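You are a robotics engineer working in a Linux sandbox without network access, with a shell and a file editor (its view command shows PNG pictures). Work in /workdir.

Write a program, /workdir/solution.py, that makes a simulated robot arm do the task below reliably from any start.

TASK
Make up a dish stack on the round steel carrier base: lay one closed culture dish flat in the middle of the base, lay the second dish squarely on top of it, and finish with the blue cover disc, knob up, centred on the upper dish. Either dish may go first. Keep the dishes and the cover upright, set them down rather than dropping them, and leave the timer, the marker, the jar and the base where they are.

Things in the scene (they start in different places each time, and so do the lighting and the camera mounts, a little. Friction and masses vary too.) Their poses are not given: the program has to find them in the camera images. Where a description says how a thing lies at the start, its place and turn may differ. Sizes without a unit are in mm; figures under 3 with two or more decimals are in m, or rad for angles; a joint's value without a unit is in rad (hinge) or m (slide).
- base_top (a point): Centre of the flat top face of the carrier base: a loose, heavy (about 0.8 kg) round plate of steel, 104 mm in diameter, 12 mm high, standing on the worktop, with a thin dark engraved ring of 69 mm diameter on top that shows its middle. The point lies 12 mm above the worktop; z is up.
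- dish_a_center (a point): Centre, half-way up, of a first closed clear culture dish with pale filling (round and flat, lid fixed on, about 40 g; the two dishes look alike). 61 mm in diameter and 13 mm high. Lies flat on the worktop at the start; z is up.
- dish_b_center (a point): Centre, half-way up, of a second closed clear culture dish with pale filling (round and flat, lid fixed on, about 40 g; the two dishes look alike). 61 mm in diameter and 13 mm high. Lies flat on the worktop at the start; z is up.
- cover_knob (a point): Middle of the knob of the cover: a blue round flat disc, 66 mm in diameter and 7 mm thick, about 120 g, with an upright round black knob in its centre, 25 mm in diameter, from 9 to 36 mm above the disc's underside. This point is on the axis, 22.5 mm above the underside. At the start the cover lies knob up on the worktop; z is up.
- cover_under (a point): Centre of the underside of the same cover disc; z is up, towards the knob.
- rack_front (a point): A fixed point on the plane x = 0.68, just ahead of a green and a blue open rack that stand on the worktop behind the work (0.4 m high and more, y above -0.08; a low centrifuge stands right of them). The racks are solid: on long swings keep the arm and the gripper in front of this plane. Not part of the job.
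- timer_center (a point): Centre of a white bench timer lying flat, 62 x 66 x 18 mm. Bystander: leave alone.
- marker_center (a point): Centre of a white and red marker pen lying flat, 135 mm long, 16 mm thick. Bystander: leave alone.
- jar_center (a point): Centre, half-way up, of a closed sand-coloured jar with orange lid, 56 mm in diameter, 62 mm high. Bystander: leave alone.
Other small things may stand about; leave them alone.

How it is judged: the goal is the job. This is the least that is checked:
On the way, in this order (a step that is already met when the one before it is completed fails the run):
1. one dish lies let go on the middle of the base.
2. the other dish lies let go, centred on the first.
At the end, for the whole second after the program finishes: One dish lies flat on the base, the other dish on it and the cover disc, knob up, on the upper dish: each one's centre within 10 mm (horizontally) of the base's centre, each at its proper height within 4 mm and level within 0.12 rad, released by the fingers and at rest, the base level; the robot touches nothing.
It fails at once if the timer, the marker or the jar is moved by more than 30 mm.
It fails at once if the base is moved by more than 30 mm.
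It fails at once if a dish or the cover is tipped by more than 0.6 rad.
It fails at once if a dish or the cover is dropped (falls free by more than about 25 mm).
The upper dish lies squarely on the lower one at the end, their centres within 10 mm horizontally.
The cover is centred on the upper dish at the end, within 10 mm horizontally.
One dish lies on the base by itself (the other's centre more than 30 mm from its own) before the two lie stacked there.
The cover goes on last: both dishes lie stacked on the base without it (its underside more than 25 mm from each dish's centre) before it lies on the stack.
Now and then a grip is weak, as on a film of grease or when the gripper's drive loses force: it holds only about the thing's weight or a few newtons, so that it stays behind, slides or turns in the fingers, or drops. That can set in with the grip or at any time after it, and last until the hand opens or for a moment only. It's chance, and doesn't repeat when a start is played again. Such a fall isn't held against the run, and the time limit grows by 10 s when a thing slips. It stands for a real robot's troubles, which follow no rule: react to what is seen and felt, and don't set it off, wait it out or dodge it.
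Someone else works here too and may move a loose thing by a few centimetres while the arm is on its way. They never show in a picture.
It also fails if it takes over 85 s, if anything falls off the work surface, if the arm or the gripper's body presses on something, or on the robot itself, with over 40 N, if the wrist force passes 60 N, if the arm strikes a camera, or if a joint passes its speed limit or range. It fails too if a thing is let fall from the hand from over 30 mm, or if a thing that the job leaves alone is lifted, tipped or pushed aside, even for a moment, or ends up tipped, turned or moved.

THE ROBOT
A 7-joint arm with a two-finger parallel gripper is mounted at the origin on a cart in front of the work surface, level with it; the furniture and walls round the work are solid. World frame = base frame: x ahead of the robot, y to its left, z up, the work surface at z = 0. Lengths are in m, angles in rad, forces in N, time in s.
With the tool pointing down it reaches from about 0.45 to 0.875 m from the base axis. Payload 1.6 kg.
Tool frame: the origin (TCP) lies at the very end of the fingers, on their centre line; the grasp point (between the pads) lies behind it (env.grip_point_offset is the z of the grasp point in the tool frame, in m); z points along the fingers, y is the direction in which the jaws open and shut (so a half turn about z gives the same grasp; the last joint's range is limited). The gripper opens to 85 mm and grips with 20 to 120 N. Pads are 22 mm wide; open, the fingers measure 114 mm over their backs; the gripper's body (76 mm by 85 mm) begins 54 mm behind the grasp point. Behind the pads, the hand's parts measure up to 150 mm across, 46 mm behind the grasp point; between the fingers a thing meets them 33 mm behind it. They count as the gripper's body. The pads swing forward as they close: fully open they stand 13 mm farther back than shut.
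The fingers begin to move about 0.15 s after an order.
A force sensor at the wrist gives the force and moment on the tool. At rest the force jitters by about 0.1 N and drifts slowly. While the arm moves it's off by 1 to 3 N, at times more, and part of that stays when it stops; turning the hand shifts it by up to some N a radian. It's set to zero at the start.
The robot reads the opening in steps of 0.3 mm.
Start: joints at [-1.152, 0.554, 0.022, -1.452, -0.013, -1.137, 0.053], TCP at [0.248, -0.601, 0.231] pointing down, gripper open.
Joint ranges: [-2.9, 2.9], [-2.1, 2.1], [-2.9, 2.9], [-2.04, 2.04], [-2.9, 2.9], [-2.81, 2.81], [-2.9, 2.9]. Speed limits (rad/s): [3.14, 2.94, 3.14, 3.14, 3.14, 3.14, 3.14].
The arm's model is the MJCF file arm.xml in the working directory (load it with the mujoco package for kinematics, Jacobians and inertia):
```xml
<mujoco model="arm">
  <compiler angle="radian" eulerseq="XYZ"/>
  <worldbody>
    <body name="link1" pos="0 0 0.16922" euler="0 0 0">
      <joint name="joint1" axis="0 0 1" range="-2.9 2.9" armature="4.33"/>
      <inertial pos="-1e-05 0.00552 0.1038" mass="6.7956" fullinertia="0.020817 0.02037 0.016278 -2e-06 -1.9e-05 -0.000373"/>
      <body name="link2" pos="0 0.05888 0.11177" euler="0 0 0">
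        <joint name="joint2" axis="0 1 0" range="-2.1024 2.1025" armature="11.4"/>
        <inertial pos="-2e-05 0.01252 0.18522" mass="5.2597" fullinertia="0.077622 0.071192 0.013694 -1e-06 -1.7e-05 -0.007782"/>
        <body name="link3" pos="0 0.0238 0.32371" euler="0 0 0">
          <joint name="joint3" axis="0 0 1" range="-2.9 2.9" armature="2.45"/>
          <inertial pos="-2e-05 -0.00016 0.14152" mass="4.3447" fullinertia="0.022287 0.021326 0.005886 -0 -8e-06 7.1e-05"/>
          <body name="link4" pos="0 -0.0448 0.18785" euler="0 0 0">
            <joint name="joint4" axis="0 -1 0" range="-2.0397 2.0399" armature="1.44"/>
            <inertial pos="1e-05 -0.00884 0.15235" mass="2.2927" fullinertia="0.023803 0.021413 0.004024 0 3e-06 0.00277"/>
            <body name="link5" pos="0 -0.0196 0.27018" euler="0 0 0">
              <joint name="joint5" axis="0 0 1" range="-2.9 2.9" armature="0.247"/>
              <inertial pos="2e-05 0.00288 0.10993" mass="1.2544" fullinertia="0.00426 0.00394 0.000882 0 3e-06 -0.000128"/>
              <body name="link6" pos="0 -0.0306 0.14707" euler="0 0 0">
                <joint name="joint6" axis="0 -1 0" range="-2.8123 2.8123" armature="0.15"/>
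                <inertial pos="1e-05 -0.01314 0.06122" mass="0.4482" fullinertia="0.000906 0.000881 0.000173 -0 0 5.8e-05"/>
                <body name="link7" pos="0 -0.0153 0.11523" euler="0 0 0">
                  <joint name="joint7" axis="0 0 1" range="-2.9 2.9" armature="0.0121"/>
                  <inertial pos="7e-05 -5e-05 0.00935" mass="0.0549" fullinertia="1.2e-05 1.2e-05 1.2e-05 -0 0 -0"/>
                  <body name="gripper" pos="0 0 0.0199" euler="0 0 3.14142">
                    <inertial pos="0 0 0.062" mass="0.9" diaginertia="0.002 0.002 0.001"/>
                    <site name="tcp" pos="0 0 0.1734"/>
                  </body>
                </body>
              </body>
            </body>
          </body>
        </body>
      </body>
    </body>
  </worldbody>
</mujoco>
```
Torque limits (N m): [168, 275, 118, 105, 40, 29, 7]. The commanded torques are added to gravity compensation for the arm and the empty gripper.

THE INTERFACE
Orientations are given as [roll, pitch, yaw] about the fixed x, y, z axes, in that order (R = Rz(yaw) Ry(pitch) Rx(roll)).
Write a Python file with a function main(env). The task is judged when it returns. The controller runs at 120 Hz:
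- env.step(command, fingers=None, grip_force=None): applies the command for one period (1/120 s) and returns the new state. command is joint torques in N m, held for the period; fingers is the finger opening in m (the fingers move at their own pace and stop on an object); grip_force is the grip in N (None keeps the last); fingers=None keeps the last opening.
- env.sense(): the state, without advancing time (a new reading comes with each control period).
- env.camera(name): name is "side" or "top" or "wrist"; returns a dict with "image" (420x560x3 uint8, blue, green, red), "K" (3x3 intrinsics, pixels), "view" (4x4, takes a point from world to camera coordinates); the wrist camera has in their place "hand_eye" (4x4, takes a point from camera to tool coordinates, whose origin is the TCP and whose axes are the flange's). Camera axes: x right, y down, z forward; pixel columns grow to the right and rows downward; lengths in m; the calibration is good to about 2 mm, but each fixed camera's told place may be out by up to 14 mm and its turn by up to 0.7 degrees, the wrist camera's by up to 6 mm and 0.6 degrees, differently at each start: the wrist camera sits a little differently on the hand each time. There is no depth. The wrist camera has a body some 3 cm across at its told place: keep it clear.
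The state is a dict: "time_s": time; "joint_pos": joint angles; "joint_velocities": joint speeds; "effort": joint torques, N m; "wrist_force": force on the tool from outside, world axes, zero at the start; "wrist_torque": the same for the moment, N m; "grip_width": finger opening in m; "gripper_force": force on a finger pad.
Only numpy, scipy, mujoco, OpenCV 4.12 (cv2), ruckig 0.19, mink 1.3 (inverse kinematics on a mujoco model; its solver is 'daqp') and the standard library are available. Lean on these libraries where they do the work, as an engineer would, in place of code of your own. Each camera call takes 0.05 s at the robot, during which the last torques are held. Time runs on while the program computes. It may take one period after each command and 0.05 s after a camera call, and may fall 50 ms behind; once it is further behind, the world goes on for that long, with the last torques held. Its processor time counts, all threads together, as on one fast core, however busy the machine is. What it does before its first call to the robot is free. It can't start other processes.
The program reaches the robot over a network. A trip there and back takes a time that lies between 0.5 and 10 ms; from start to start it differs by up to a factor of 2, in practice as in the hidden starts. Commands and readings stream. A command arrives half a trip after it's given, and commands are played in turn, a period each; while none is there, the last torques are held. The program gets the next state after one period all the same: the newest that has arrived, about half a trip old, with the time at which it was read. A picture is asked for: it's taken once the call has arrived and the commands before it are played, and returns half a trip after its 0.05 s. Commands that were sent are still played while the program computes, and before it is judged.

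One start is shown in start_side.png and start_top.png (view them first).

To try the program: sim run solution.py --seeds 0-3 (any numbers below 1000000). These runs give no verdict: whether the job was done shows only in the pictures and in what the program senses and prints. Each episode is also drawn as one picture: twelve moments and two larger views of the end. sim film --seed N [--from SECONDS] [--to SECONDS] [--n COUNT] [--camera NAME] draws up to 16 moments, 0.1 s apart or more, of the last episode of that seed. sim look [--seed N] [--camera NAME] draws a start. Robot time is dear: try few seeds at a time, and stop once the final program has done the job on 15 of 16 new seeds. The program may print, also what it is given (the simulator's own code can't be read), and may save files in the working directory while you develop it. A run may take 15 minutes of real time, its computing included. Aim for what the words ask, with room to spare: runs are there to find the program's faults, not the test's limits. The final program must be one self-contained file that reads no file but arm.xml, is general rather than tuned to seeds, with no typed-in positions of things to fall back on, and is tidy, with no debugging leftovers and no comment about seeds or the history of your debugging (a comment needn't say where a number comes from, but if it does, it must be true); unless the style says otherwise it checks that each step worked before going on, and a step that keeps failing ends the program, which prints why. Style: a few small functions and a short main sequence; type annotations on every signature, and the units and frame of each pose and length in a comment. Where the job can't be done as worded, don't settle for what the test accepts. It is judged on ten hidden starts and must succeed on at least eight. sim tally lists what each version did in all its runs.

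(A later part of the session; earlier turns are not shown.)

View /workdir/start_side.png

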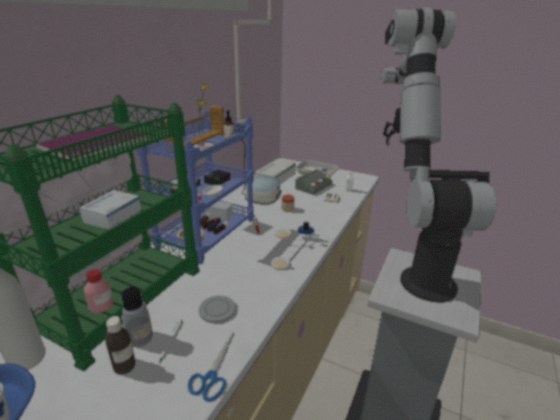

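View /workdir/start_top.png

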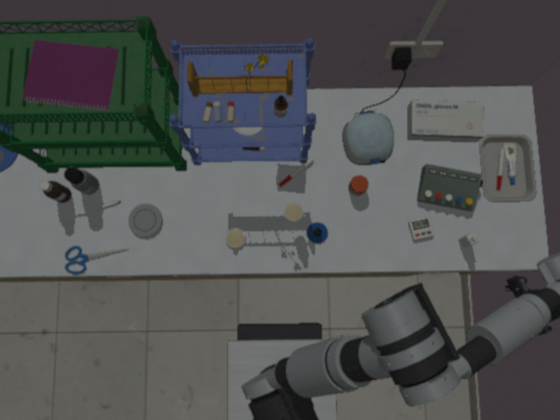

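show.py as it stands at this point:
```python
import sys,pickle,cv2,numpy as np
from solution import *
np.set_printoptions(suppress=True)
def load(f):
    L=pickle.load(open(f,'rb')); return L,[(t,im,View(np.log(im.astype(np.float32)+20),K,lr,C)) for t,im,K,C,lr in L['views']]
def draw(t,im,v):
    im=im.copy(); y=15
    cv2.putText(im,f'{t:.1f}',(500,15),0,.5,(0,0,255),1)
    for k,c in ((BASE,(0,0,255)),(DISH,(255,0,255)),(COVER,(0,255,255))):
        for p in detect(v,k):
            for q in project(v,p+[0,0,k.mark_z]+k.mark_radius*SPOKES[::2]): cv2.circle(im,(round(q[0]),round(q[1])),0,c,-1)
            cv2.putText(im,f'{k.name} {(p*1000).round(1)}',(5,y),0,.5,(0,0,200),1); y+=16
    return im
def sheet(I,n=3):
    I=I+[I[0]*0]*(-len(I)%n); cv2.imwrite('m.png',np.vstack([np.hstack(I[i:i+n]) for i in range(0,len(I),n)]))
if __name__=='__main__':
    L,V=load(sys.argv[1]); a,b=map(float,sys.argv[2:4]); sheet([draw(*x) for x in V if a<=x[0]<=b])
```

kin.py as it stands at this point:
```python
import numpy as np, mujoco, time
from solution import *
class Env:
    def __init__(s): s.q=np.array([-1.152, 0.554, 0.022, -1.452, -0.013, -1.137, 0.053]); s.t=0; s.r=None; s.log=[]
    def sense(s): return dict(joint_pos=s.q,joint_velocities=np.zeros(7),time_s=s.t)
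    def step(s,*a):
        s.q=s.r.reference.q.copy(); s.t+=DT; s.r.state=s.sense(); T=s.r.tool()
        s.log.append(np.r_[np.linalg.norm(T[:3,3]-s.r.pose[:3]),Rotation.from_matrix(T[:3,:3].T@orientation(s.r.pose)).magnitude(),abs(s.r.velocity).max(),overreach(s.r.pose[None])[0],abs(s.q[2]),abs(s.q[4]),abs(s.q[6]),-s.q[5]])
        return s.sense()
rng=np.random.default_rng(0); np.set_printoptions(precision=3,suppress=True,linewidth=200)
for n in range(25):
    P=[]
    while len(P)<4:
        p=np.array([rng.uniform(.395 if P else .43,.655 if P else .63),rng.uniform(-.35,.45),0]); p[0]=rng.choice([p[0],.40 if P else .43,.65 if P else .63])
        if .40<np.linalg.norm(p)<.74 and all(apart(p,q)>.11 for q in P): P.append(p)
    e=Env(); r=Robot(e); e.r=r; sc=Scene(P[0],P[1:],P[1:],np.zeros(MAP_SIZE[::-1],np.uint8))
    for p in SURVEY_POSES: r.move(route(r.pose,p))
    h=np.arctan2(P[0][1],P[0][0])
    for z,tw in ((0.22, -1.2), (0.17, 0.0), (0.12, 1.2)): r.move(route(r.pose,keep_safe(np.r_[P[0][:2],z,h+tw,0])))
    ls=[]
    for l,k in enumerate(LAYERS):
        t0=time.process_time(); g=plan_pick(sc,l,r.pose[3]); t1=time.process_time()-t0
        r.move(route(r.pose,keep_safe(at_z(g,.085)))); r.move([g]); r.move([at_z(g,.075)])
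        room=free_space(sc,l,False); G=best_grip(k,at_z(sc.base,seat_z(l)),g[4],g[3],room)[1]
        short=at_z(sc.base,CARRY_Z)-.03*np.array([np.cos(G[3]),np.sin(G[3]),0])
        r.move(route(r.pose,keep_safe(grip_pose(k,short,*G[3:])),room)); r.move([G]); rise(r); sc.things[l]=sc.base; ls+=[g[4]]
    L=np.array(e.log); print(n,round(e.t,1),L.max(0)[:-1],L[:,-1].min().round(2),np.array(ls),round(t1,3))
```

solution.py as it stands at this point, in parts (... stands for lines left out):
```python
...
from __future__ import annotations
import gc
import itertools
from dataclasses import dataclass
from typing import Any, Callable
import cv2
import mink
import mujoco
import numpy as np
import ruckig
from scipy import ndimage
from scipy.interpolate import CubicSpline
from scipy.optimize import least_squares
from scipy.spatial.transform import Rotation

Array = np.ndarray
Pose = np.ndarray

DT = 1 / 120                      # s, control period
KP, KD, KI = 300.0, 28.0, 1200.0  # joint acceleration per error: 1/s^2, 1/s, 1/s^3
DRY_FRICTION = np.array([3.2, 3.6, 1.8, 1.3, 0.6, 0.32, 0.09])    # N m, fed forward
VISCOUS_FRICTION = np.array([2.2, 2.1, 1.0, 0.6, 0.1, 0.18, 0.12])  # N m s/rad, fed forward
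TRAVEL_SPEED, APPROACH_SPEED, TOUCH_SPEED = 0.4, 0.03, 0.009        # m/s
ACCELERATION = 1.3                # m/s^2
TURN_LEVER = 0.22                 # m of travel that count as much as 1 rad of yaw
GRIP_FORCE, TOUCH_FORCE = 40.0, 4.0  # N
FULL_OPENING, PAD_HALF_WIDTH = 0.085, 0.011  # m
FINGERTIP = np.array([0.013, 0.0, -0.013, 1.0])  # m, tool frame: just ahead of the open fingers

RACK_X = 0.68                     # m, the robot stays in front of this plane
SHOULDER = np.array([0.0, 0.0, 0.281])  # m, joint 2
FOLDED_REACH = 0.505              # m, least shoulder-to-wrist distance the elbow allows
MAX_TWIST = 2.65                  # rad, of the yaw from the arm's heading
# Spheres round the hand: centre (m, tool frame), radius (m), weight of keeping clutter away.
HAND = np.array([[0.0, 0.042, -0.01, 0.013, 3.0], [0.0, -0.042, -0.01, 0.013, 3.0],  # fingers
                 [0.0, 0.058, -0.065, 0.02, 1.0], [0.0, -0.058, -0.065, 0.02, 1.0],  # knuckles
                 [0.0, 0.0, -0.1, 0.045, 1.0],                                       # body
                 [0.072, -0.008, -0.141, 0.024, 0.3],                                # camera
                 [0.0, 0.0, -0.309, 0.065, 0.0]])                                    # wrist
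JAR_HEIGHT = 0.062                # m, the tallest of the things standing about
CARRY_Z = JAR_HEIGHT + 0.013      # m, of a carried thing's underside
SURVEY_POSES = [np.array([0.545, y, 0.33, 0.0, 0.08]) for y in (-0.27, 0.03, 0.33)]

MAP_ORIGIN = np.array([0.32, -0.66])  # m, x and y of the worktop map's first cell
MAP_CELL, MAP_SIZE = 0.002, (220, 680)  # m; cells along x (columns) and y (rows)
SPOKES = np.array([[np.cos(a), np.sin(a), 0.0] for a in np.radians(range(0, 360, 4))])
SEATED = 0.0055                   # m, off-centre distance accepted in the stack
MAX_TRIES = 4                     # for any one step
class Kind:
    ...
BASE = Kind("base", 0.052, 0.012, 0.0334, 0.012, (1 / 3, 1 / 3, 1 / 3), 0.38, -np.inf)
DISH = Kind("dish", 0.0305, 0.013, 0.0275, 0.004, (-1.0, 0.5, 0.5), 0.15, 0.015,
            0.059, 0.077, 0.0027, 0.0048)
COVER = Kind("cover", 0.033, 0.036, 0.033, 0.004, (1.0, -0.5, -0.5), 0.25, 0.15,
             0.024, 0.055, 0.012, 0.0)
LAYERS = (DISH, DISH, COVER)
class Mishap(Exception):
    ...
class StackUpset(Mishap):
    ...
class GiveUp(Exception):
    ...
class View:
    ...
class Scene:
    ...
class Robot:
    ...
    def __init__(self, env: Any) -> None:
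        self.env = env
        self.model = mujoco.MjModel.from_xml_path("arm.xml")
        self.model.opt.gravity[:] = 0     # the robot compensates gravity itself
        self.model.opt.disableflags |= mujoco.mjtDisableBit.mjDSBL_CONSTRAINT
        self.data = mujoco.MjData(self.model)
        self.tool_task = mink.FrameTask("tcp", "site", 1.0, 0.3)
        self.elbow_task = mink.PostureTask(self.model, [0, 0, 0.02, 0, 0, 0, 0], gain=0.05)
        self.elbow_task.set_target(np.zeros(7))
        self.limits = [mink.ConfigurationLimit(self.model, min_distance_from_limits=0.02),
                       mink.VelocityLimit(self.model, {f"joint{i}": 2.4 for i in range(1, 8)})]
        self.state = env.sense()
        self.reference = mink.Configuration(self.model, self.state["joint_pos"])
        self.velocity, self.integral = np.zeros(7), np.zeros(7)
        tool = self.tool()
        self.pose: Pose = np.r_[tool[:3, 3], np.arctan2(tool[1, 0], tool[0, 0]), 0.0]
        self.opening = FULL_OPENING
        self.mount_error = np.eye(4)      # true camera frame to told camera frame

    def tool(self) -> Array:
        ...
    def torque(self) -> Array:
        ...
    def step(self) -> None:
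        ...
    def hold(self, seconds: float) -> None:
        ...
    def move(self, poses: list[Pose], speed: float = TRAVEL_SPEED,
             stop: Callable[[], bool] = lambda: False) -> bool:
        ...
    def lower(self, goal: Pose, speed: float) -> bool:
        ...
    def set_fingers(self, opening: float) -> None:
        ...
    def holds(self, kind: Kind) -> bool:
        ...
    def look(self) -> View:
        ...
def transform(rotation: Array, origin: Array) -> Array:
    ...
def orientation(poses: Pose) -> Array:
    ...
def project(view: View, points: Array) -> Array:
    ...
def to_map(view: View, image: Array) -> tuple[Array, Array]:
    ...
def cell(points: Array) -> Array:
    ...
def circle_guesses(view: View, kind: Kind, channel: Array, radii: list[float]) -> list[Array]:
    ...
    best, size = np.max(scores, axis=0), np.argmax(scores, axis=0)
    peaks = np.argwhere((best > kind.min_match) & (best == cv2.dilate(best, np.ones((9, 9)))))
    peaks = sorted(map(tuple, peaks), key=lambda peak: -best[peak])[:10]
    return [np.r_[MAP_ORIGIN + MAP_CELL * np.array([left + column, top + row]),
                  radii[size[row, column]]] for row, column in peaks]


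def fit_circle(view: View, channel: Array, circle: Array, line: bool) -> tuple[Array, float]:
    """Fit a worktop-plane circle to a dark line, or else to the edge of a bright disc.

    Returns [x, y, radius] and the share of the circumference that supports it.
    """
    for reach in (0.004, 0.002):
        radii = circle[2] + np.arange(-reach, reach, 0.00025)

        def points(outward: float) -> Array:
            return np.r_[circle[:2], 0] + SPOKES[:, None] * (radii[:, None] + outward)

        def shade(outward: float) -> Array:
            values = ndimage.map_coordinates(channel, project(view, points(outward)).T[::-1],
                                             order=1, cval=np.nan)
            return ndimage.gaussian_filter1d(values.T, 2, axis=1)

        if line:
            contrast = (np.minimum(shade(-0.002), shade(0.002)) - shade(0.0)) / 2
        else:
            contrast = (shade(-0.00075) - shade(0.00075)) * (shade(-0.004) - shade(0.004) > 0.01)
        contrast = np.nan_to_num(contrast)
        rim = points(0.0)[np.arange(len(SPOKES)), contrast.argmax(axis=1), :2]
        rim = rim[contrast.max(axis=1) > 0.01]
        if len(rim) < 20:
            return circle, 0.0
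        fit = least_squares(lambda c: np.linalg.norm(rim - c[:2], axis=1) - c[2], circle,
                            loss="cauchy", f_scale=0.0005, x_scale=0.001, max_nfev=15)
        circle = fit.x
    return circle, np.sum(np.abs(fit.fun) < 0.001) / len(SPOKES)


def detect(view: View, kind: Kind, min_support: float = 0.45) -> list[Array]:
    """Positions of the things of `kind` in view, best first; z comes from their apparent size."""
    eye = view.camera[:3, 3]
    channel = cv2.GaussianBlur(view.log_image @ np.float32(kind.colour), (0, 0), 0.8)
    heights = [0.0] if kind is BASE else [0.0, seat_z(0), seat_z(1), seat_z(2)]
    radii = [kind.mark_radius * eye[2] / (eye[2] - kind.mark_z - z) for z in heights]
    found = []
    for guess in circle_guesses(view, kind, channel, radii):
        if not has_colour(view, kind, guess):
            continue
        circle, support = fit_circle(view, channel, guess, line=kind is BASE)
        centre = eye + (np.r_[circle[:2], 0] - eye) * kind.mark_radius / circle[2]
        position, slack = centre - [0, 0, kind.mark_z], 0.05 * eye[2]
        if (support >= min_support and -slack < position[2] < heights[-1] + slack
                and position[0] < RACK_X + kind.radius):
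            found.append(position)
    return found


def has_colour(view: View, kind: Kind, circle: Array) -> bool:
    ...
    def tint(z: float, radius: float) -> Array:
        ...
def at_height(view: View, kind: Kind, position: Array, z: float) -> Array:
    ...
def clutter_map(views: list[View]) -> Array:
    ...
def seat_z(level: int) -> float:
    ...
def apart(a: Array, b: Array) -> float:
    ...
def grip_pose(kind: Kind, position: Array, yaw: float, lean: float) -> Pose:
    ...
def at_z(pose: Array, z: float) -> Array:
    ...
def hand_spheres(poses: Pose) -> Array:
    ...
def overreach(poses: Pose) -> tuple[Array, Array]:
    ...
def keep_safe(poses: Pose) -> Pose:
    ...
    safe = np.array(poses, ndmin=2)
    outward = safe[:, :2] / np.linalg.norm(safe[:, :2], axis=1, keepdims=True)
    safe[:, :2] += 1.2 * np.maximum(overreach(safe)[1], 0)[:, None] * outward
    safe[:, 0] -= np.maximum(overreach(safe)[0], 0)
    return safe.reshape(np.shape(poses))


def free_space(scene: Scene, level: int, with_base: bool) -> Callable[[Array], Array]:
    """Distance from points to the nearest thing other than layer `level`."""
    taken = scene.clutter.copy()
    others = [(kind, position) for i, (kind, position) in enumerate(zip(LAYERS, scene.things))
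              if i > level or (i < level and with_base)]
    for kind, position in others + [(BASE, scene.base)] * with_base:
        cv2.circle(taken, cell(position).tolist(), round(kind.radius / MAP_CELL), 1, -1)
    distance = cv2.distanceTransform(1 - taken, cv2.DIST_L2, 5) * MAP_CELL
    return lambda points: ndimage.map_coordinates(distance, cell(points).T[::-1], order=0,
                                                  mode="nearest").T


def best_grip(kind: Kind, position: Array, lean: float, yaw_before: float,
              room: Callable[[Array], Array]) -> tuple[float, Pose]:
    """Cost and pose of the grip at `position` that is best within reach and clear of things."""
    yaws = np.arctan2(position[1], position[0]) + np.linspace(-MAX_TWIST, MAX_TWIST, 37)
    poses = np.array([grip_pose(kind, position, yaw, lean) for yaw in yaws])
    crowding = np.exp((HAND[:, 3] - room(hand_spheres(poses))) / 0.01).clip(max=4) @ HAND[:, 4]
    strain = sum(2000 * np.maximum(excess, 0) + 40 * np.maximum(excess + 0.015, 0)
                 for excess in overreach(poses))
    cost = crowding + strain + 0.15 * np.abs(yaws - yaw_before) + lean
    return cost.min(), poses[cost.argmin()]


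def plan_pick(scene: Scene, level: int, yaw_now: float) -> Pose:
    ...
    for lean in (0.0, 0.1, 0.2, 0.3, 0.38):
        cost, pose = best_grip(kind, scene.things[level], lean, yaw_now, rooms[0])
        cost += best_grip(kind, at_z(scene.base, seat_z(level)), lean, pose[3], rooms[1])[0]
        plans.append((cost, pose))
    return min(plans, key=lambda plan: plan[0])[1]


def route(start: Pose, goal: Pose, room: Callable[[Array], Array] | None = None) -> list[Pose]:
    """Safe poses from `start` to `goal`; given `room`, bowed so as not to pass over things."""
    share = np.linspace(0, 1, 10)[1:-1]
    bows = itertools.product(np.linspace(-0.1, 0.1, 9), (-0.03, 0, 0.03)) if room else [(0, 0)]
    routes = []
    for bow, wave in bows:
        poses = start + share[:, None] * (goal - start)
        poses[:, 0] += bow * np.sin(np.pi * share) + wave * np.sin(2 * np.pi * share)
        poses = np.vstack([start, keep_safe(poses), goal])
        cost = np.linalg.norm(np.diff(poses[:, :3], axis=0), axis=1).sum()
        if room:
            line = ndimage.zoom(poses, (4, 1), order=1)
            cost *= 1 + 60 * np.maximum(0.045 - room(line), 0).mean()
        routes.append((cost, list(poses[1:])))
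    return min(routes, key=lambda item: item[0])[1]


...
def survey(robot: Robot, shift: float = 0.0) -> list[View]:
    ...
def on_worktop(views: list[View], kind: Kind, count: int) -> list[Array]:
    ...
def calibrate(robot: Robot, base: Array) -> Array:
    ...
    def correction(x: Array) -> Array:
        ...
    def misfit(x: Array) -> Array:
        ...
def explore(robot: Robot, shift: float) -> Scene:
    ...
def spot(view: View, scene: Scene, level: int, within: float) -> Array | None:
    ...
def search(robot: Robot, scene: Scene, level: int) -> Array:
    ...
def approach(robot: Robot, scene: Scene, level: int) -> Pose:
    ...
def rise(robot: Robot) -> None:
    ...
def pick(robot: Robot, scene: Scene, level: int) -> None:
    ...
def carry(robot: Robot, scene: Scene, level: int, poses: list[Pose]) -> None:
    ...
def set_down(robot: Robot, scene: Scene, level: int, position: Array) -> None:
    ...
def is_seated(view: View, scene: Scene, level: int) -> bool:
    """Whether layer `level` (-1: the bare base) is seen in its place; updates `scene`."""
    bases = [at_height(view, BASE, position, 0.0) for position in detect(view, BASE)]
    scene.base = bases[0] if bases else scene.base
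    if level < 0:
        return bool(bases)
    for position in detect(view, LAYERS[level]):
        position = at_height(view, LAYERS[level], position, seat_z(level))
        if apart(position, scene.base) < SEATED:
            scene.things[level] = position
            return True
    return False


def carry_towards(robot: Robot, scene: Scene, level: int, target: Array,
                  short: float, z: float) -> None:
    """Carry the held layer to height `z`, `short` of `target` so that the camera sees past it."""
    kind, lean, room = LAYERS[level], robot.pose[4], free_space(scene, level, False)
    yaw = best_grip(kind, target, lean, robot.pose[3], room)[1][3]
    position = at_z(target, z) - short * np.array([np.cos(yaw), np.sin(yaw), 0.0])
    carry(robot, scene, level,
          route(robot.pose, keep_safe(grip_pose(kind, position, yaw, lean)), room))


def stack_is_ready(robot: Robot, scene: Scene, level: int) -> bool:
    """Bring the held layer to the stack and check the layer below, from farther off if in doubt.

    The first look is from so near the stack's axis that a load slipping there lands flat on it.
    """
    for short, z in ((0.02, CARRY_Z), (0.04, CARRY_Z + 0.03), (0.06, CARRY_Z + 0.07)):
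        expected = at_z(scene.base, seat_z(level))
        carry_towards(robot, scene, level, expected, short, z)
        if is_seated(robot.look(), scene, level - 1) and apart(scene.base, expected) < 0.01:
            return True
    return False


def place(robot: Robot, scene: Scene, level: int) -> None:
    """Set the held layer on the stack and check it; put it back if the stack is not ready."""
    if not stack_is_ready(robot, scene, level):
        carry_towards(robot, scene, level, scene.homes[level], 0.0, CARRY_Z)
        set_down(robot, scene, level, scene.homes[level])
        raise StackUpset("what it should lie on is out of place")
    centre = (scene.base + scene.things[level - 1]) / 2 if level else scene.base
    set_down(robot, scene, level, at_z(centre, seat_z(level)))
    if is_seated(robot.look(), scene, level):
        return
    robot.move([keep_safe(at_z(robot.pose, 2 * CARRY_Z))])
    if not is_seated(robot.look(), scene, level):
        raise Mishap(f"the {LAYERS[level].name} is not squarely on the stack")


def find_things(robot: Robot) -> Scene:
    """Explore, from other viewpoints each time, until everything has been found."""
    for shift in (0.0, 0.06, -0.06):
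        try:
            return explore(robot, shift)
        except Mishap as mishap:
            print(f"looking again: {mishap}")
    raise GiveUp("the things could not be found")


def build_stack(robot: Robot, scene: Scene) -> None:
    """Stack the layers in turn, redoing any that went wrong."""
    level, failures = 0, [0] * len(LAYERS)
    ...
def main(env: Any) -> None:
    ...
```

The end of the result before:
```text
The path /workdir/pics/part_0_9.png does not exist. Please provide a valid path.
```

```bash
cd /workdir; python - <<'E'
s=open('solution.py').read()
def rep(a,b):
    global s
    assert s.count(a)==1,(s.count(a),a); s=s.replace(a,b)
def block(a,b,t):
    global s
    i=s.index(a); j=s.index(b,i); s=s[:i]+t+s[j:]
block("def best_grip","def route",'''def strain(poses: Pose) -> Array:
    """Cost of each pose for being near or past the rack plane or the arm's least reach."""
    return sum(2000 * np.maximum(excess, 0) + 40 * np.maximum(excess + 0.015, 0)
               for excess in overreach(poses))


def grips(kind: Kind, position: Array, lean: float, yaw_before: float,
          room: Room) -> tuple[Array, Pose]:
    """Costs and poses of the grips all round `position`; cheap ones are clear and in reach."""
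    yaws = np.arctan2(position[1], position[0]) + np.linspace(-MAX_TWIST, MAX_TWIST, 37)
    poses = np.array([grip_pose(kind, position, yaw, lean) for yaw in yaws])
    crowding = np.exp((HAND[:, 3] - room(hand_spheres(poses))) / 0.01).clip(max=4) @ HAND[:, 4]
    return crowding + strain(poses) + 0.15 * np.abs(yaws - yaw_before) + lean, poses


def plan_pick(scene: Scene, level: int, yaw_now: float) -> Pose:
    """The grip on layer `level`, with a lean that also suits setting it down on the stack."""
    kind, seat, plans = LAYERS[level], at_z(scene.base, seat_z(level)), []
    rooms = free_space(scene, level, True), free_space(scene, level, False)
    for lean in (0.0, 0.1, 0.2, 0.3, 0.38):
        costs, poses = grips(kind, scene.things[level], lean, yaw_now, rooms[0])
        pose = poses[costs.argmin()]
        plans.append((costs.min() + grips(kind, seat, lean, pose[3], rooms[1])[0].min(), pose))
    return min(plans, key=lambda plan: plan[0])[1]


def plan_lookout(scene: Scene, level: int, now: Pose, z: float) -> Pose:
    """A pose with the load at height `z` and the stack in view beside it, turned for setting down.

    It is over bare worktop, because a load that slipped onto the stack's edge would overturn.
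    """
    room, plans = free_space(scene, level, False), []
    costs, seats = grips(LAYERS[level], at_z(scene.base, seat_z(level)), now[4], now[3], room)
    for bearing in (-1.3, -0.95, 0.95, 1.3):      # rad, of the stack from the camera side
        poses, towards = seats.copy(), seats[:, 3] + bearing
        poses[:, :3] += np.c_[-LOOKOUT * np.cos(towards), -LOOKOUT * np.sin(towards),
                              np.full(len(poses), z - seat_z(level))]
        total = (costs + 0.05 * strain(poses) + 60 * np.maximum(FALL_ROOM - room(poses), 0)
                 + 4 * np.linalg.norm(poses[:, :2] - now[:2], axis=1))
        plans.append((total.min(), poses[total.argmin()]))
    return keep_safe(min(plans, key=lambda plan: plan[0])[1])


''')
rep("room: Callable[[Array], Array] | None = None","room: Room | None = None")
rep("with_base: bool) -> Callable[[Array], Array]:","with_base: bool) -> Room:")
rep("Pose = np.ndarray\n","Pose = np.ndarray\nRoom = Callable[[Array], Array]   # world points to their horizontal clearance, m\n")
rep("np.maximum(0.045 - room(line), 0)","np.maximum(FALL_ROOM - room(line), 0)")
rep("SURVEY_POSES = ","FALL_ROOM = 0.045                 # m, bare worktop wanted round a carried thing's centre\nLOOKOUT = 0.1                     # m, from the stack's axis to where the loaded hand looks at it\nSURVEY_POSES = ")
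block("def carry_towards","def find_things",'''def stack_is_ready(robot: Robot, scene: Scene, level: int) -> bool:
    """Bring the held layer beside the stack and check the layer below, from higher if in doubt."""
    for z in (CARRY_Z, CARRY_Z + 0.03, CARRY_Z + 0.06):
        expected, lookout = scene.base, plan_lookout(scene, level, robot.pose, z)
        carry(robot, scene, level, route(robot.pose, lookout, free_space(scene, level, True)))
        if is_seated(robot.look(), scene, level - 1) and apart(scene.base, expected) < 0.01:
            return True
    return False


def put_back(robot: Robot, scene: Scene, level: int) -> None:
    """Return the held layer to where it lay at first."""
    kind, home, room = LAYERS[level], scene.homes[level], free_space(scene, level, True)
    costs, poses = grips(kind, home, robot.pose[4], robot.pose[3], room)
    above = grip_pose(kind, at_z(home, CARRY_Z), *poses[costs.argmin(), 3:])
    carry(robot, scene, level, route(robot.pose, above, room))
    set_down(robot, scene, level, home)


def place(robot: Robot, scene: Scene, level: int) -> None:
    """Set the held layer on the stack and check it; put it back if the stack is not ready."""
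    kind = LAYERS[level]
    if not stack_is_ready(robot, scene, level):
        put_back(robot, scene, level)
        raise StackUpset("what it should lie on is out of place")
    centre = (scene.base + scene.things[level - 1]) / 2 if level else scene.base
    carry(robot, scene, level, [grip_pose(kind, at_z(centre, CARRY_Z), *robot.pose[3:])])
    set_down(robot, scene, level, at_z(centre, seat_z(level)))
    if is_seated(robot.look(), scene, level):
        return
    robot.move([keep_safe(at_z(robot.pose, 2 * CARRY_Z))])
    if not is_seated(robot.look(), scene, level):
        raise Mishap(f"the {kind.name} is not squarely on the stack")


''')
open('solution.py','w').write(s)
k=open('kin.py').read()
i=k.index("        room=free_space"); j=k.index("    L=np.array")
k=k[:i]+"""        lo=plan_lookout(sc,l,r.pose,CARRY_Z); r.move(route(r.pose,lo,free_space(sc,l,True))); r.move([grip_pose(k,at_z(sc.base,CARRY_Z),*lo[3:])]); r.move([grip_pose(k,at_z(sc.base,seat_z(l)),*lo[3:])]); rise(r); sc.things[l]=sc.base; ls+=[g[4],apart(lo,sc.base)]
"""+k[j:]
open('kin.py','w').write(k)
E
python kin.py; cat solution.py tail.py > dev.py; sim run dev.py --seeds 10-13
```

```text
0 27.6 [0.    0.    1.811 0.001 0.058 0.294 2.399] 0.45 [0.1   0.1   0.2   0.101 0.    0.1  ] 0.01
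1 29.0 [0.    0.    1.771 0.    0.064 0.784 2.503] 0.47 [0.1   0.1   0.38  0.101 0.2   0.101] 0.01
2 35.6 [0.    0.    1.893 0.005 0.074 0.838 2.373] 0.34 [0.3   0.101 0.38  0.101 0.3   0.101] 0.011
3 32.6 [0.    0.    1.834 0.002 0.056 0.558 2.522] 0.29 [0.2   0.101 0.3   0.102 0.3   0.101] 0.011
4 30.9 [0.    0.    1.963 0.    0.061 0.635 2.622] 0.43 [0.1   0.1   0.1   0.1   0.38  0.101] 0.011
5 25.6 [0.    0.    1.963 0.002 0.065 0.55  2.226] 0.29 [0.3   0.101 0.38  0.101 0.3   0.101] 0.01
6 31.5 [0.    0.    1.818 0.004 0.059 0.358 2.522] 0.44 [0.2   0.101 0.2   0.101 0.1   0.1  ] 0.01
7 34.9 [0.    0.    1.913 0.005 0.057 0.568 2.511] 0.39 [0.3   0.101 0.1   0.1   0.3   0.101] 0.011
8 33.3 [0.    0.    2.049 0.005 0.062 0.529 2.779] 0.33 [0.1   0.1   0.3   0.101 0.3   0.101] 0.011
9 30.0 [0.    0.    1.767 0.002 0.054 0.683 2.795] 0.31 [0.38  0.101 0.38  0.101 0.1   0.1  ] 0.01
10 30.0 [0.    0.    2.139 0.002 0.14  0.822 2.528] 0.26 [0.3   0.101 0.3   0.101 0.38  0.101] 0.01
11 26.8 [0.    0.    1.766 0.001 0.052 0.345 2.614] 0.48 [0.1   0.1   0.1   0.101 0.2   0.101] 0.01
12 27.8 [ 0.     0.     1.807 -0.001  0.057  0.546  2.183] 0.29 [0.3   0.101 0.3   0.102 0.3   0.101] 0.01
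13 29.4 [0.    0.    1.877 0.004 0.062 0.743 2.398] 0.37 [0.38  0.101 0.3   0.101 0.2   0.101] 0.01
14 30.4 [0.    0.    1.764 0.    0.068 0.607 2.681] 0.41 [0.1   0.1   0.1   0.1   0.3   0.101] 0.011
15 29.8 [0.    0.    1.969 0.003 0.059 0.533 2.352] 0.39 [0.1   0.1   0.1   0.1   0.3   0.102] 0.011
16 28.0 [ 0.     0.     1.766 -0.008  0.037  0.313  1.277] 0.62 [0.    0.1   0.2   0.101 0.2   0.101] 0.011
17 26.5 [ 0.     0.     1.767 -0.028  0.042  0.264  1.718] 0.55 [0.    0.1   0.    0.1   0.2   0.101] 0.011
18 35.5 [0.    0.    1.774 0.004 0.052 0.694 2.603] 0.3 [0.1   0.1   0.38  0.101 0.3   0.101] 0.01
19 30.7 [0.    0.    1.773 0.002 0.055 0.695 2.516] 0.29 [0.2   0.101 0.3   0.101 0.38  0.101] 0.01
20 28.0 [0.    0.    1.757 0.    0.054 0.689 2.801] 0.38 [0.38  0.101 0.1   0.1   0.1   0.1  ] 0.01
21 23.5 [ 0.     0.     1.766 -0.013  0.037  0.115  1.278] 0.59 [0.    0.1   0.2   0.101 0.    0.1  ] 0.01
22 34.1 [0.    0.    1.921 0.004 0.06  0.624 2.424] 0.44 [0.1   0.1   0.38  0.101 0.3   0.101] 0.011
23 26.5 [0.    0.    1.822 0.001 0.054 0.637 2.17 ] 0.31 [0.3   0.101 0.38  0.101 0.3   0.101] 0.011
24 29.5 [0.    0.    2.009 0.004 0.131 0.64  2.384] 0.33 [0.38  0.101 0.3   0.102 0.3   0.101] 0.01
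seed 10: ran (41.68 s, 0.72 s of it while the program computed)
  peaks (forces smoothed over 0.04 s; joint_speed as a share of its limit): {'wrist_N': 12.48, 'joint_speed': 0.55}
  printed:
     10.1 explore [533.6, 99.3, 0.0] [[531.6, -13.3, 0.0], [515.5, -112.3, 0.0], [491.0, 305.9, 0.0]] mount [4.5, -2.4, -4.4]
     13.9 approach L0 [530.4, -13.3, 0.0] yaw -1.20 lean 0.0
     20.6 lower touch=True above 0.3 w 0.0586 gf 44
     23.9 approach L1 [513.7, -113.2, 0.0] yaw 0.23 lean 0.0
     29.6 lower touch=True above 0.3 w 0.0586 gf 44
     32.8 approach L2 [490.0, 305.5, 0.0] yaw 0.26 lean 0.0
     38.8 lower touch=True above 0.0 w 0.0233 gf 40
     40.0 is_seated L2 True base [533.4, 99.3] off [0.7, 1.7, 38.0] ring 0
    the stack is complete
    data/r9270383383.pkl
seed 11: ran (45.58 s, 0.82 s of it while the program computed)
  peaks (forces smoothed over 0.04 s; joint_speed as a share of its limit): {'wrist_N': 12.29, 'joint_speed': 0.55}
  printed:
     10.9 explore [546.3, -270.0, 0.0] [[456.2, 91.4, 0.0], [584.2, 220.5, 0.0], [434.8, 291.2, 0.0]] mount [-1.0, -3.6, -4.6]
     13.8 approach L0 [455.8, 93.7, 0.0] yaw 0.64 lean 0.2
     20.5 lower touch=True above 0.4 w 0.0583 gf 44
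     24.7 approach L1 [583.8, 223.2, 0.0] yaw -0.96 lean 0.0
     31.4 lower touch=True above 0.4 w 0.0586 gf 44
     35.7 approach L2 [434.0, 293.0, 0.0] yaw -0.15 lean 0.0
     42.7 lower touch=True above 0.1 w 0.0233 gf 40
     43.9 is_seated L2 True base [546.4, -269.3] off [1.0, 0.4, 38.0] ring 1
    the stack is complete
    data/r9278140051.pkl
seed 12: ran (45.23 s, 0.63 s of it while the program computed)
  peaks (forces smoothed over 0.04 s; joint_speed as a share of its limit): {'wrist_N': 10.71, 'joint_speed': 0.61}
  printed:
     10.5 explore [628.1, -96.4, 0.0] [[433.0, -42.7, 0.0], [556.3, 379.7, -0.0], [584.4, 252.1, 0.0]] mount [1.8, 0.1, 2.9]
     13.3 approach L0 [433.3, -44.2, 0.0] yaw 0.20 lean 0.3
     20.7 lower touch=True above 0.4 w 0.0583 gf 44
     24.9 approach L1 [555.6, 379.0, 0.0] yaw -2.05 lean 0.2
     31.8 lower touch=True above 0.4 w 0.0583 gf 44
     35.7 approach L2 [584.3, 251.8, 0.0] yaw -2.24 lean 0.1
     42.4 lower touch=True above 0.1 w 0.0233 gf 40
     43.6 is_seated L2 True base [627.7, -96.2] off [-0.3, -0.5, 38.0] ring 1
    the stack is complete
    data/r9274541634.pkl
seed 13: ran (41.78 s, 0.86 s of it while the program computed)
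  peaks (forces smoothed over 0.04 s; joint_speed as a share of its limit): {'wrist_N': 11.66, 'joint_speed': 0.55}; upsets: ['dish_a was moved 32 mm at 16.8 s']
  printed:
     10.2 explore [480.7, 33.8, 0.0] [[433.6, -166.9, 0.0], [447.9, 287.7, 0.0], [563.7, 389.3, 0.0]] mount [-1.8, -0.6, 1.5]
     13.2 approach L0 [431.2, -166.3, 0.0] yaw 0.07 lean 0.2
     18.8 lower touch=True above 0.3 w 0.0583 gf 44
     23.0 approach L1 [428.9, 261.5, 0.0] yaw -0.04 lean 0.2
     28.7 lower touch=True above 0.4 w 0.0583 gf 44
     32.4 approach L2 [561.9, 390.7, 0.0] yaw -0.72 lean 0.1
     38.9 lower touch=True above -0.0 w 0.0233 gf 41
     40.1 is_seated L2 True base [479.6, 33.3] off [0.0, -0.6, 38.0] ring 0
    the stack is complete
    data/r9271540548.pkl
seed 10 drawn, picture: /workdir/pics/film_17_10.png
seed 11 drawn, picture: /workdir/pics/film_17_11.png
seed 12 drawn, picture: /workdir/pics/film_17_12.png
seed 13 drawn, picture: /workdir/pics/film_17_13.png
4 run
```

```bash
cd /workdir; python - <<'E'
s=open('solution.py').read()
a="        self.data = mujoco.MjData(self.model)\n"
s=s.replace(a,"        self.model.jnt_range[6] *= 0.975  # the light last joint tracks least closely\n"+a)
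s=s.replace("MAX_TWIST = 2.65 ","MAX_TWIST = 2.6  ")
open('solution.py','w').write(s)
from show import *
I=[]
for f in ('9270383383','9278140051','9274541634','9271540548'):
    L,V=load(f'data/r{f}.pkl'); S=np.array(L['steps'])
    for x in V:
        r=S[np.searchsorted(S[:,0],x[0])-1]
        if r[13]>10: I.append(draw(*x))
sheet(I)
E
cat > inject3.py <<'E'

_is=is_seated; _n=[3]; _sr=stack_is_ready; _sd=set_down; _once=[1]
def stack_is_ready(r,sc,l):
    ok=_sr(r,sc,l)
    if l==1 and _n[0]: _n[0]=0; print('INJECT not ready'); return False
    return ok
def set_down(r,sc,l,p):
    if l==2 and _once[0]:
        _once[0]=0; print(f'{_now():5.1f} INJECT axis drop'); o=r.opening; r.opening=.03; r.hold(.3); r.opening=o; r.hold(.3)
    _sd(r,sc,l,p)
E
cat solution.py tail.py inject3.py > inj.py; sim run inj.py --seeds 14
```

View /workdir/m.png

```text
seed 14: ran (69.88 s, 1.06 s of it while the program computed)
  peaks (forces smoothed over 0.04 s; joint_speed as a share of its limit): {'wrist_N': 10.64, 'joint_speed': 0.55}
  printed:
      9.9 explore [440.3, 136.6, 0.0] [[602.1, 53.3, 0.0], [402.5, -150.0, 0.0], [424.3, 324.9, 0.0]] mount [0.2, -2.8, -0.4]
     12.6 approach L0 [602.0, 52.7, 0.0] yaw 2.26 lean 0.2
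     19.2 lower touch=True above 0.3 w 0.0583 gf 44
     23.1 approach L1 [401.3, -151.3, 0.0] yaw 0.08 lean 0.38
    INJECT not ready
     29.3 lower touch=True above 0.4 w 0.0583 gf 44
    layer 2 at 30.4 s: what it should lie on is out of place
     33.1 approach L0 [440.8, 136.4, 12.0] yaw 0.44 lean 0.38
     38.6 lower touch=True above 0.4 w 0.0583 gf 44
     43.7 approach L1 [402.5, -150.4, 0.0] yaw 0.08 lean 0.38
     49.6 lower touch=True above 0.4 w 0.0583 gf 44
     52.7 approach L2 [423.1, 323.8, 0.0] yaw 0.08 lean 0.2
     56.9 INJECT axis drop
    layer 3 at 57.5 s: the cover slipped from the fingers
     61.3 approach L2 [447.3, 132.0, 38.0] yaw -0.29 lean 0.38
     67.0 lower touch=True above 0.0 w 0.0233 gf 40
     68.2 is_seated L2 True base [440.1, 136.1] off [1.6, -0.3, 38.0] ring 1
    the stack is complete
    data/r9399496895.pkl
seed 14 drawn, picture: /workdir/pics/film_18_14.png
1 run
```

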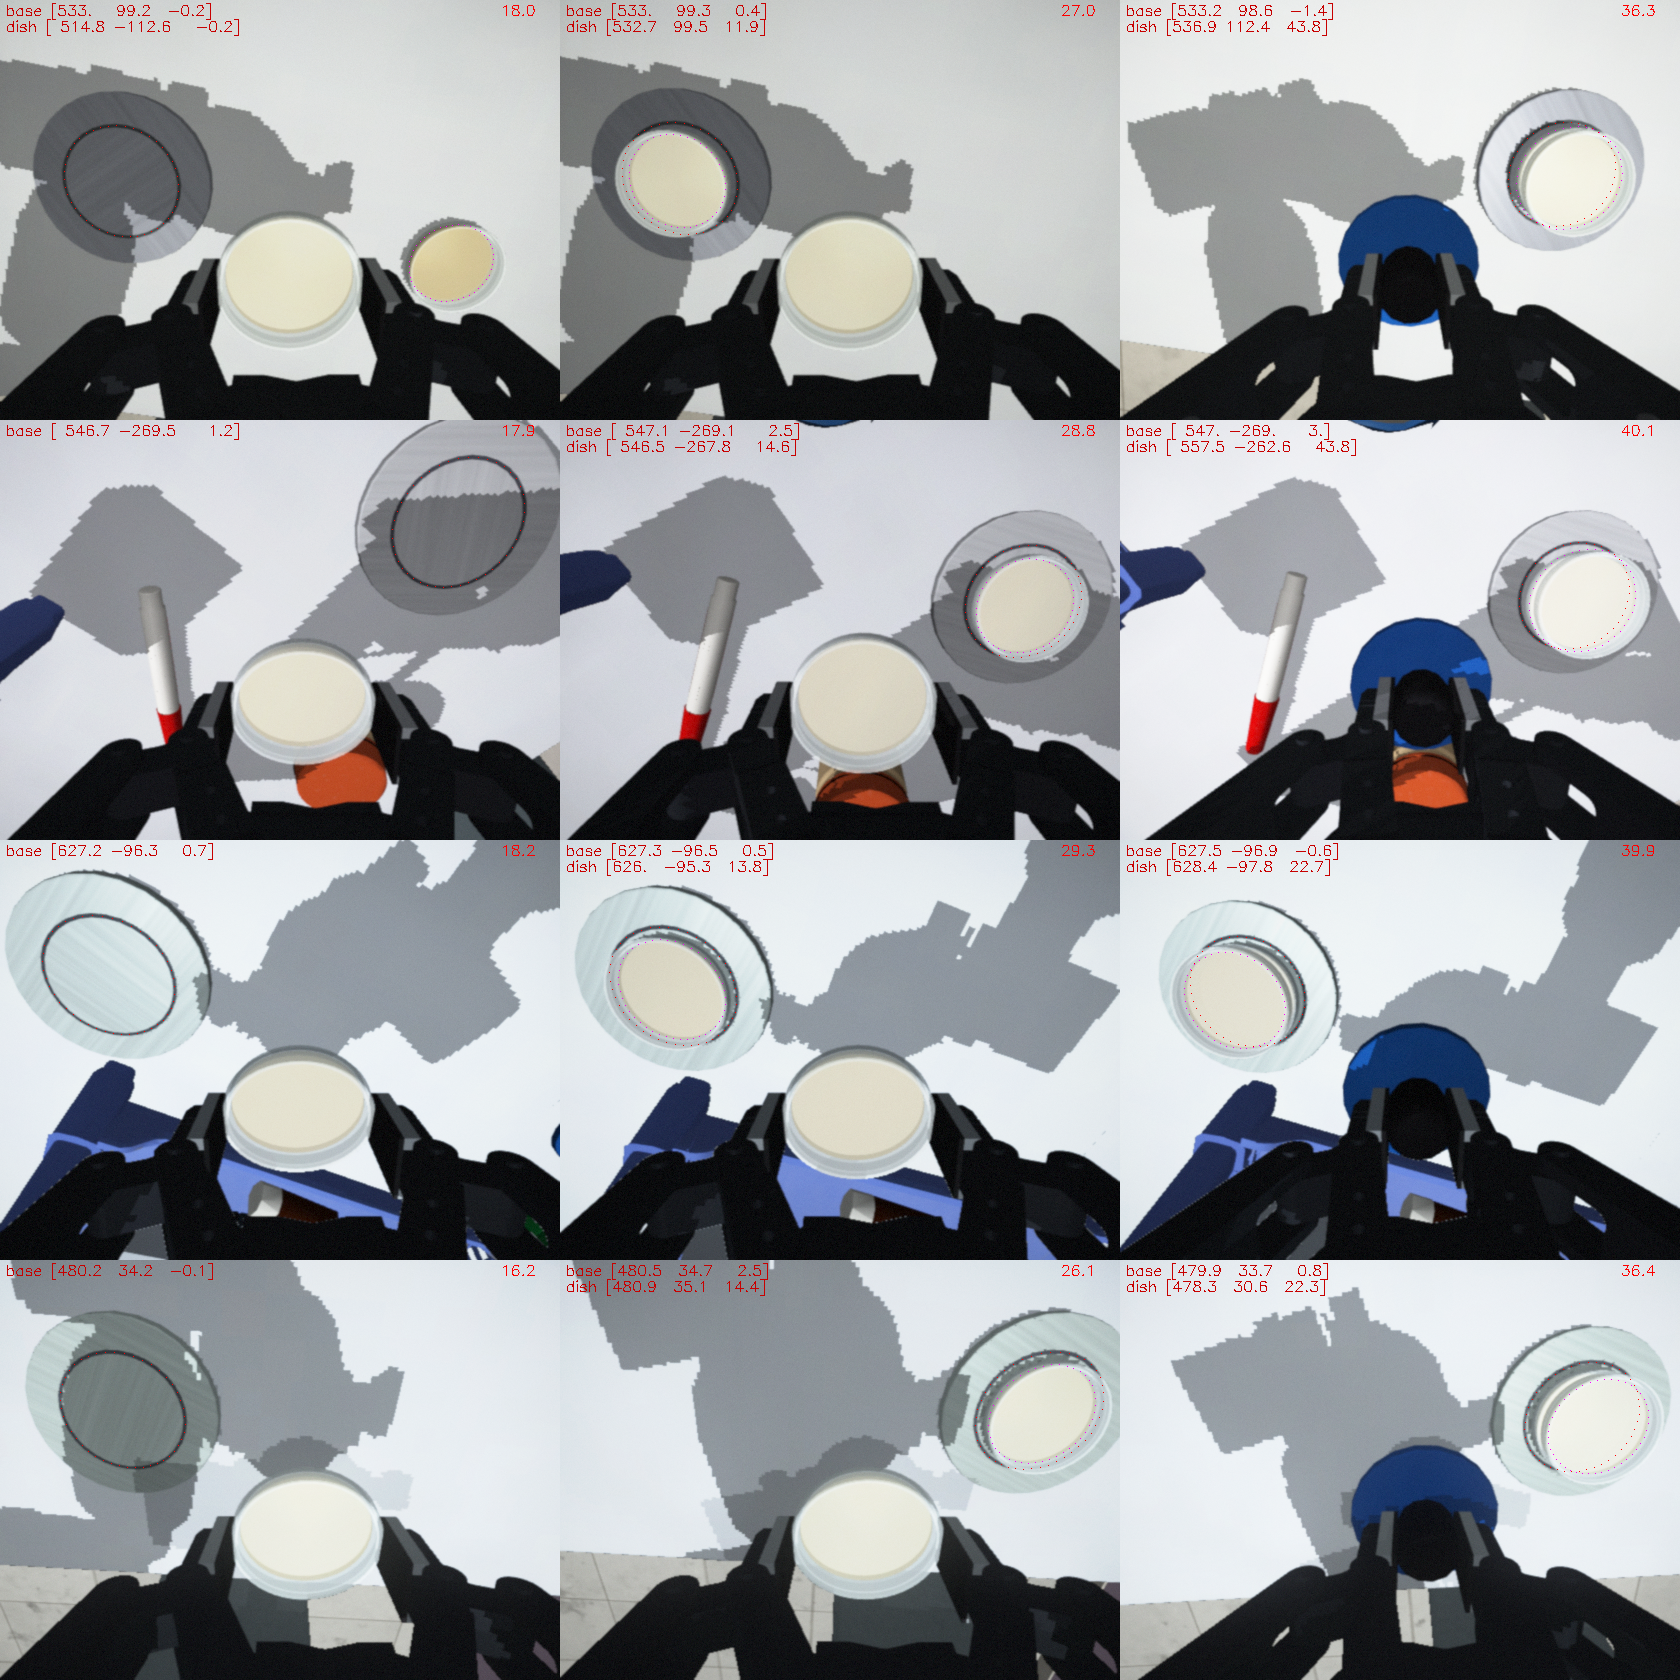

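```bash
cd /workdir; cp solution.py old.py; python - <<'E'
s=open('solution.py').read()
def rep(a,b):
    global s
    assert s.count(a)==1,(s.count(a),a); s=s.replace(a,b)
rep('''def fit_circle(view: View, channel: Array, circle: Array, line: bool) -> tuple[Array, float]:''','''def fit_circle(view: View, channel: Array, circle: Array, line: bool,
               keep_radius: bool) -> tuple[Array, float]:''')
rep('''    for reach in (0.004, 0.002):
''','''    free = 2 if keep_radius else 3
    for reach in (0.004, 0.002):
''')
rep('''        fit = least_squares(lambda c: np.linalg.norm(rim - c[:2], axis=1) - c[2], circle,
                            loss="cauchy", f_scale=0.0005, x_scale=0.001, max_nfev=15)
        circle = fit.x
''','''        fit = least_squares(lambda c: np.linalg.norm(rim - c[:2], axis=1) - np.r_[c, circle[2]][2],
                            circle[:free], loss="cauchy", f_scale=0.0005, x_scale=0.001, max_nfev=15)
        circle = np.r_[fit.x, circle[free:]]
''')
rep('''def detect(view: View, kind: Kind, min_support: float = 0.45) -> list[Array]:
    """Positions of the things of `kind` in view, best first; z comes from their apparent size."""''','''def detect(view: View, kind: Kind, min_support: float = 0.45,
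           known_z: float | None = None) -> list[Array]:
    """Positions of the things of `kind` in view, best first; unless known, z is from their size."""''')
rep('''seat_z(1), seat_z(2)]
''','''seat_z(1), seat_z(2)]
    heights = heights if known_z is None else [known_z]
''')
rep("guess, line=kind is BASE)","guess, kind is BASE, known_z is not None)")
rep("bases = [at_height(view, BASE, position, 0.0) for position in detect(view, BASE)]","bases = detect(view, BASE, known_z=0.0)")
rep('''    for position in detect(view, LAYERS[level]):
        position = at_height(view, LAYERS[level], position, seat_z(level))
''','''    for position in detect(view, LAYERS[level], known_z=seat_z(level)):
''')
open('solution.py','w').write(s)
E
cat > ev2.py <<'E'
from show import *
import old,glob,sys
np.set_printoptions(precision=1,suppress=True,linewidth=200)
for f in sys.argv[1:]:
    L,V=load(f); S=np.array(L['steps']); b=L['scene'][0]; o=[]; lv=-1; prev=False
    for t,im,v in V[6:]:
        held=S[np.searchsorted(S[:,0],t)-1][13]>3
        post=prev and not held; prev=held
        if post: lv+=1
        if not(held or post) or lv>2: continue
        r=[]
        for m in (old,sys.modules['solution']):
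            sc=m.Scene(b,[b]*3,[b]*3,None); ok=m.is_seated(v,sc,lv)
            r.append(f"{apart(sc.base,b)*1e3:.1f}/{apart(sc.things[lv],sc.base)*1e3 if lv>=0 else 0:.1f}" if ok else 'NO')
        o.append(f"{'H' if held else 'P'}{lv} {r[0]}>{r[1]}")
    print(*o,sep=' | ')
E
python ev2.py data/r927*.pkl data/r84*.pkl data/r79*.pkl data/r837*.pkl
```

```text
H-1 0.5/0.0>0.5/0.0 | P0 0.7/0.2>0.2/0.4 | H0 0.7/0.1>0.6/0.2 | P1 0.7/0.6>0.4/0.7 | H1 0.2/3.7>0.4/0.5 | P2 0.0/1.8>0.0/1.8
H-1 0.6/0.0>0.6/0.0 | P0 0.5/0.1>0.5/0.2 | H0 1.2/0.6>0.8/0.2 | P1 0.5/1.2>0.5/0.9 | H1 1.2/1.3>1.1/0.9 | P2 0.0/1.5>0.0/1.5
H-1 0.5/0.0>0.5/0.0 | P0 0.5/0.6>0.5/0.5 | H0 0.6/0.9>0.7/0.6 | P1 0.4/0.5>0.5/0.3 | H1 0.9/0.3>0.9/0.2 | P2 0.4/0.6>0.4/0.6
H-1 0.4/0.0>0.4/0.0 | P0 0.9/1.2>0.5/1.8 | H0 0.5/1.4>0.3/1.8 | P1 1.3/0.7>0.6/0.5 | H1 0.7/3.3>0.4/0.7 | P2 0.7/1.1>0.7/1.0
H-1 0.4/0.0>0.4/0.0 | P0 0.3/0.6>0.2/0.6 | H0 0.2/0.5>0.3/0.4 | P1 0.4/0.4>0.3/0.3 | H1 1.2/1.0>0.5/0.7 | P2 0.4/1.0>0.3/1.0
H-1 0.1/0.0>0.1/0.0 | P0 0.7/0.5>0.2/0.6 | H0 0.9/1.2>0.2/0.3 | P1 0.8/0.6>0.3/0.7 | H1 0.7/2.3>0.4/0.6 | P2 0.4/0.9>0.4/1.1
H-1 0.4/0.0>0.4/0.0 | P0 0.7/1.0>0.1/0.3 | H0 0.7/1.0>0.2/0.4 | P1 0.5/0.4>0.2/0.1 | H1 0.5/0.8>0.7/0.1 | P2 0.0/0.2>0.0/0.2
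H-1 0.3/0.0>0.3/0.0 | P0 0.1/0.3>0.2/0.5 | H0 0.2/0.1>0.4/0.7 | P1 0.4/1.1>0.5/1.0 | H1 0.9/1.0>0.7/0.8 | P2 0.0/0.4>0.0/0.4
H-1 0.7/0.0>0.7/0.0 | P0 0.3/0.4>0.6/0.7 | H0 0.4/0.7>0.8/0.5 | P1 0.3/0.6>0.6/0.8 | H1 0.6/0.9>0.6/0.9 | P2 0.0/1.4>0.0/1.4
H-1 0.2/0.0>0.2/0.0 | P0 1.1/0.9>0.1/0.3 | H0 0.8/1.1>0.1/0.2 | P1 0.4/0.3>0.3/0.3 | H1 2.1/2.2>0.0/0.2 | P2 0.0/0.7>0.0/0.7
H-1 0.2/0.0>0.2/0.0 | P0 0.9/1.1>0.3/0.5 | H0 1.2/0.8>0.9/0.4 | P1 0.6/1.2>0.5/1.2 | H1 0.8/0.9>0.4/1.2 | P2 0.9/1.9>0.6/0.9
H-1 0.2/0.0>0.2/0.0 | P0 0.8/1.1>0.1/0.9 | H0 1.1/1.5>0.5/0.9 | P1 0.8/1.4>0.4/1.4 | H1 0.8/2.6>0.6/0.7 | H1 0.9/1.4>0.3/1.0 | P2 0.6/0.8>0.7/0.8
```

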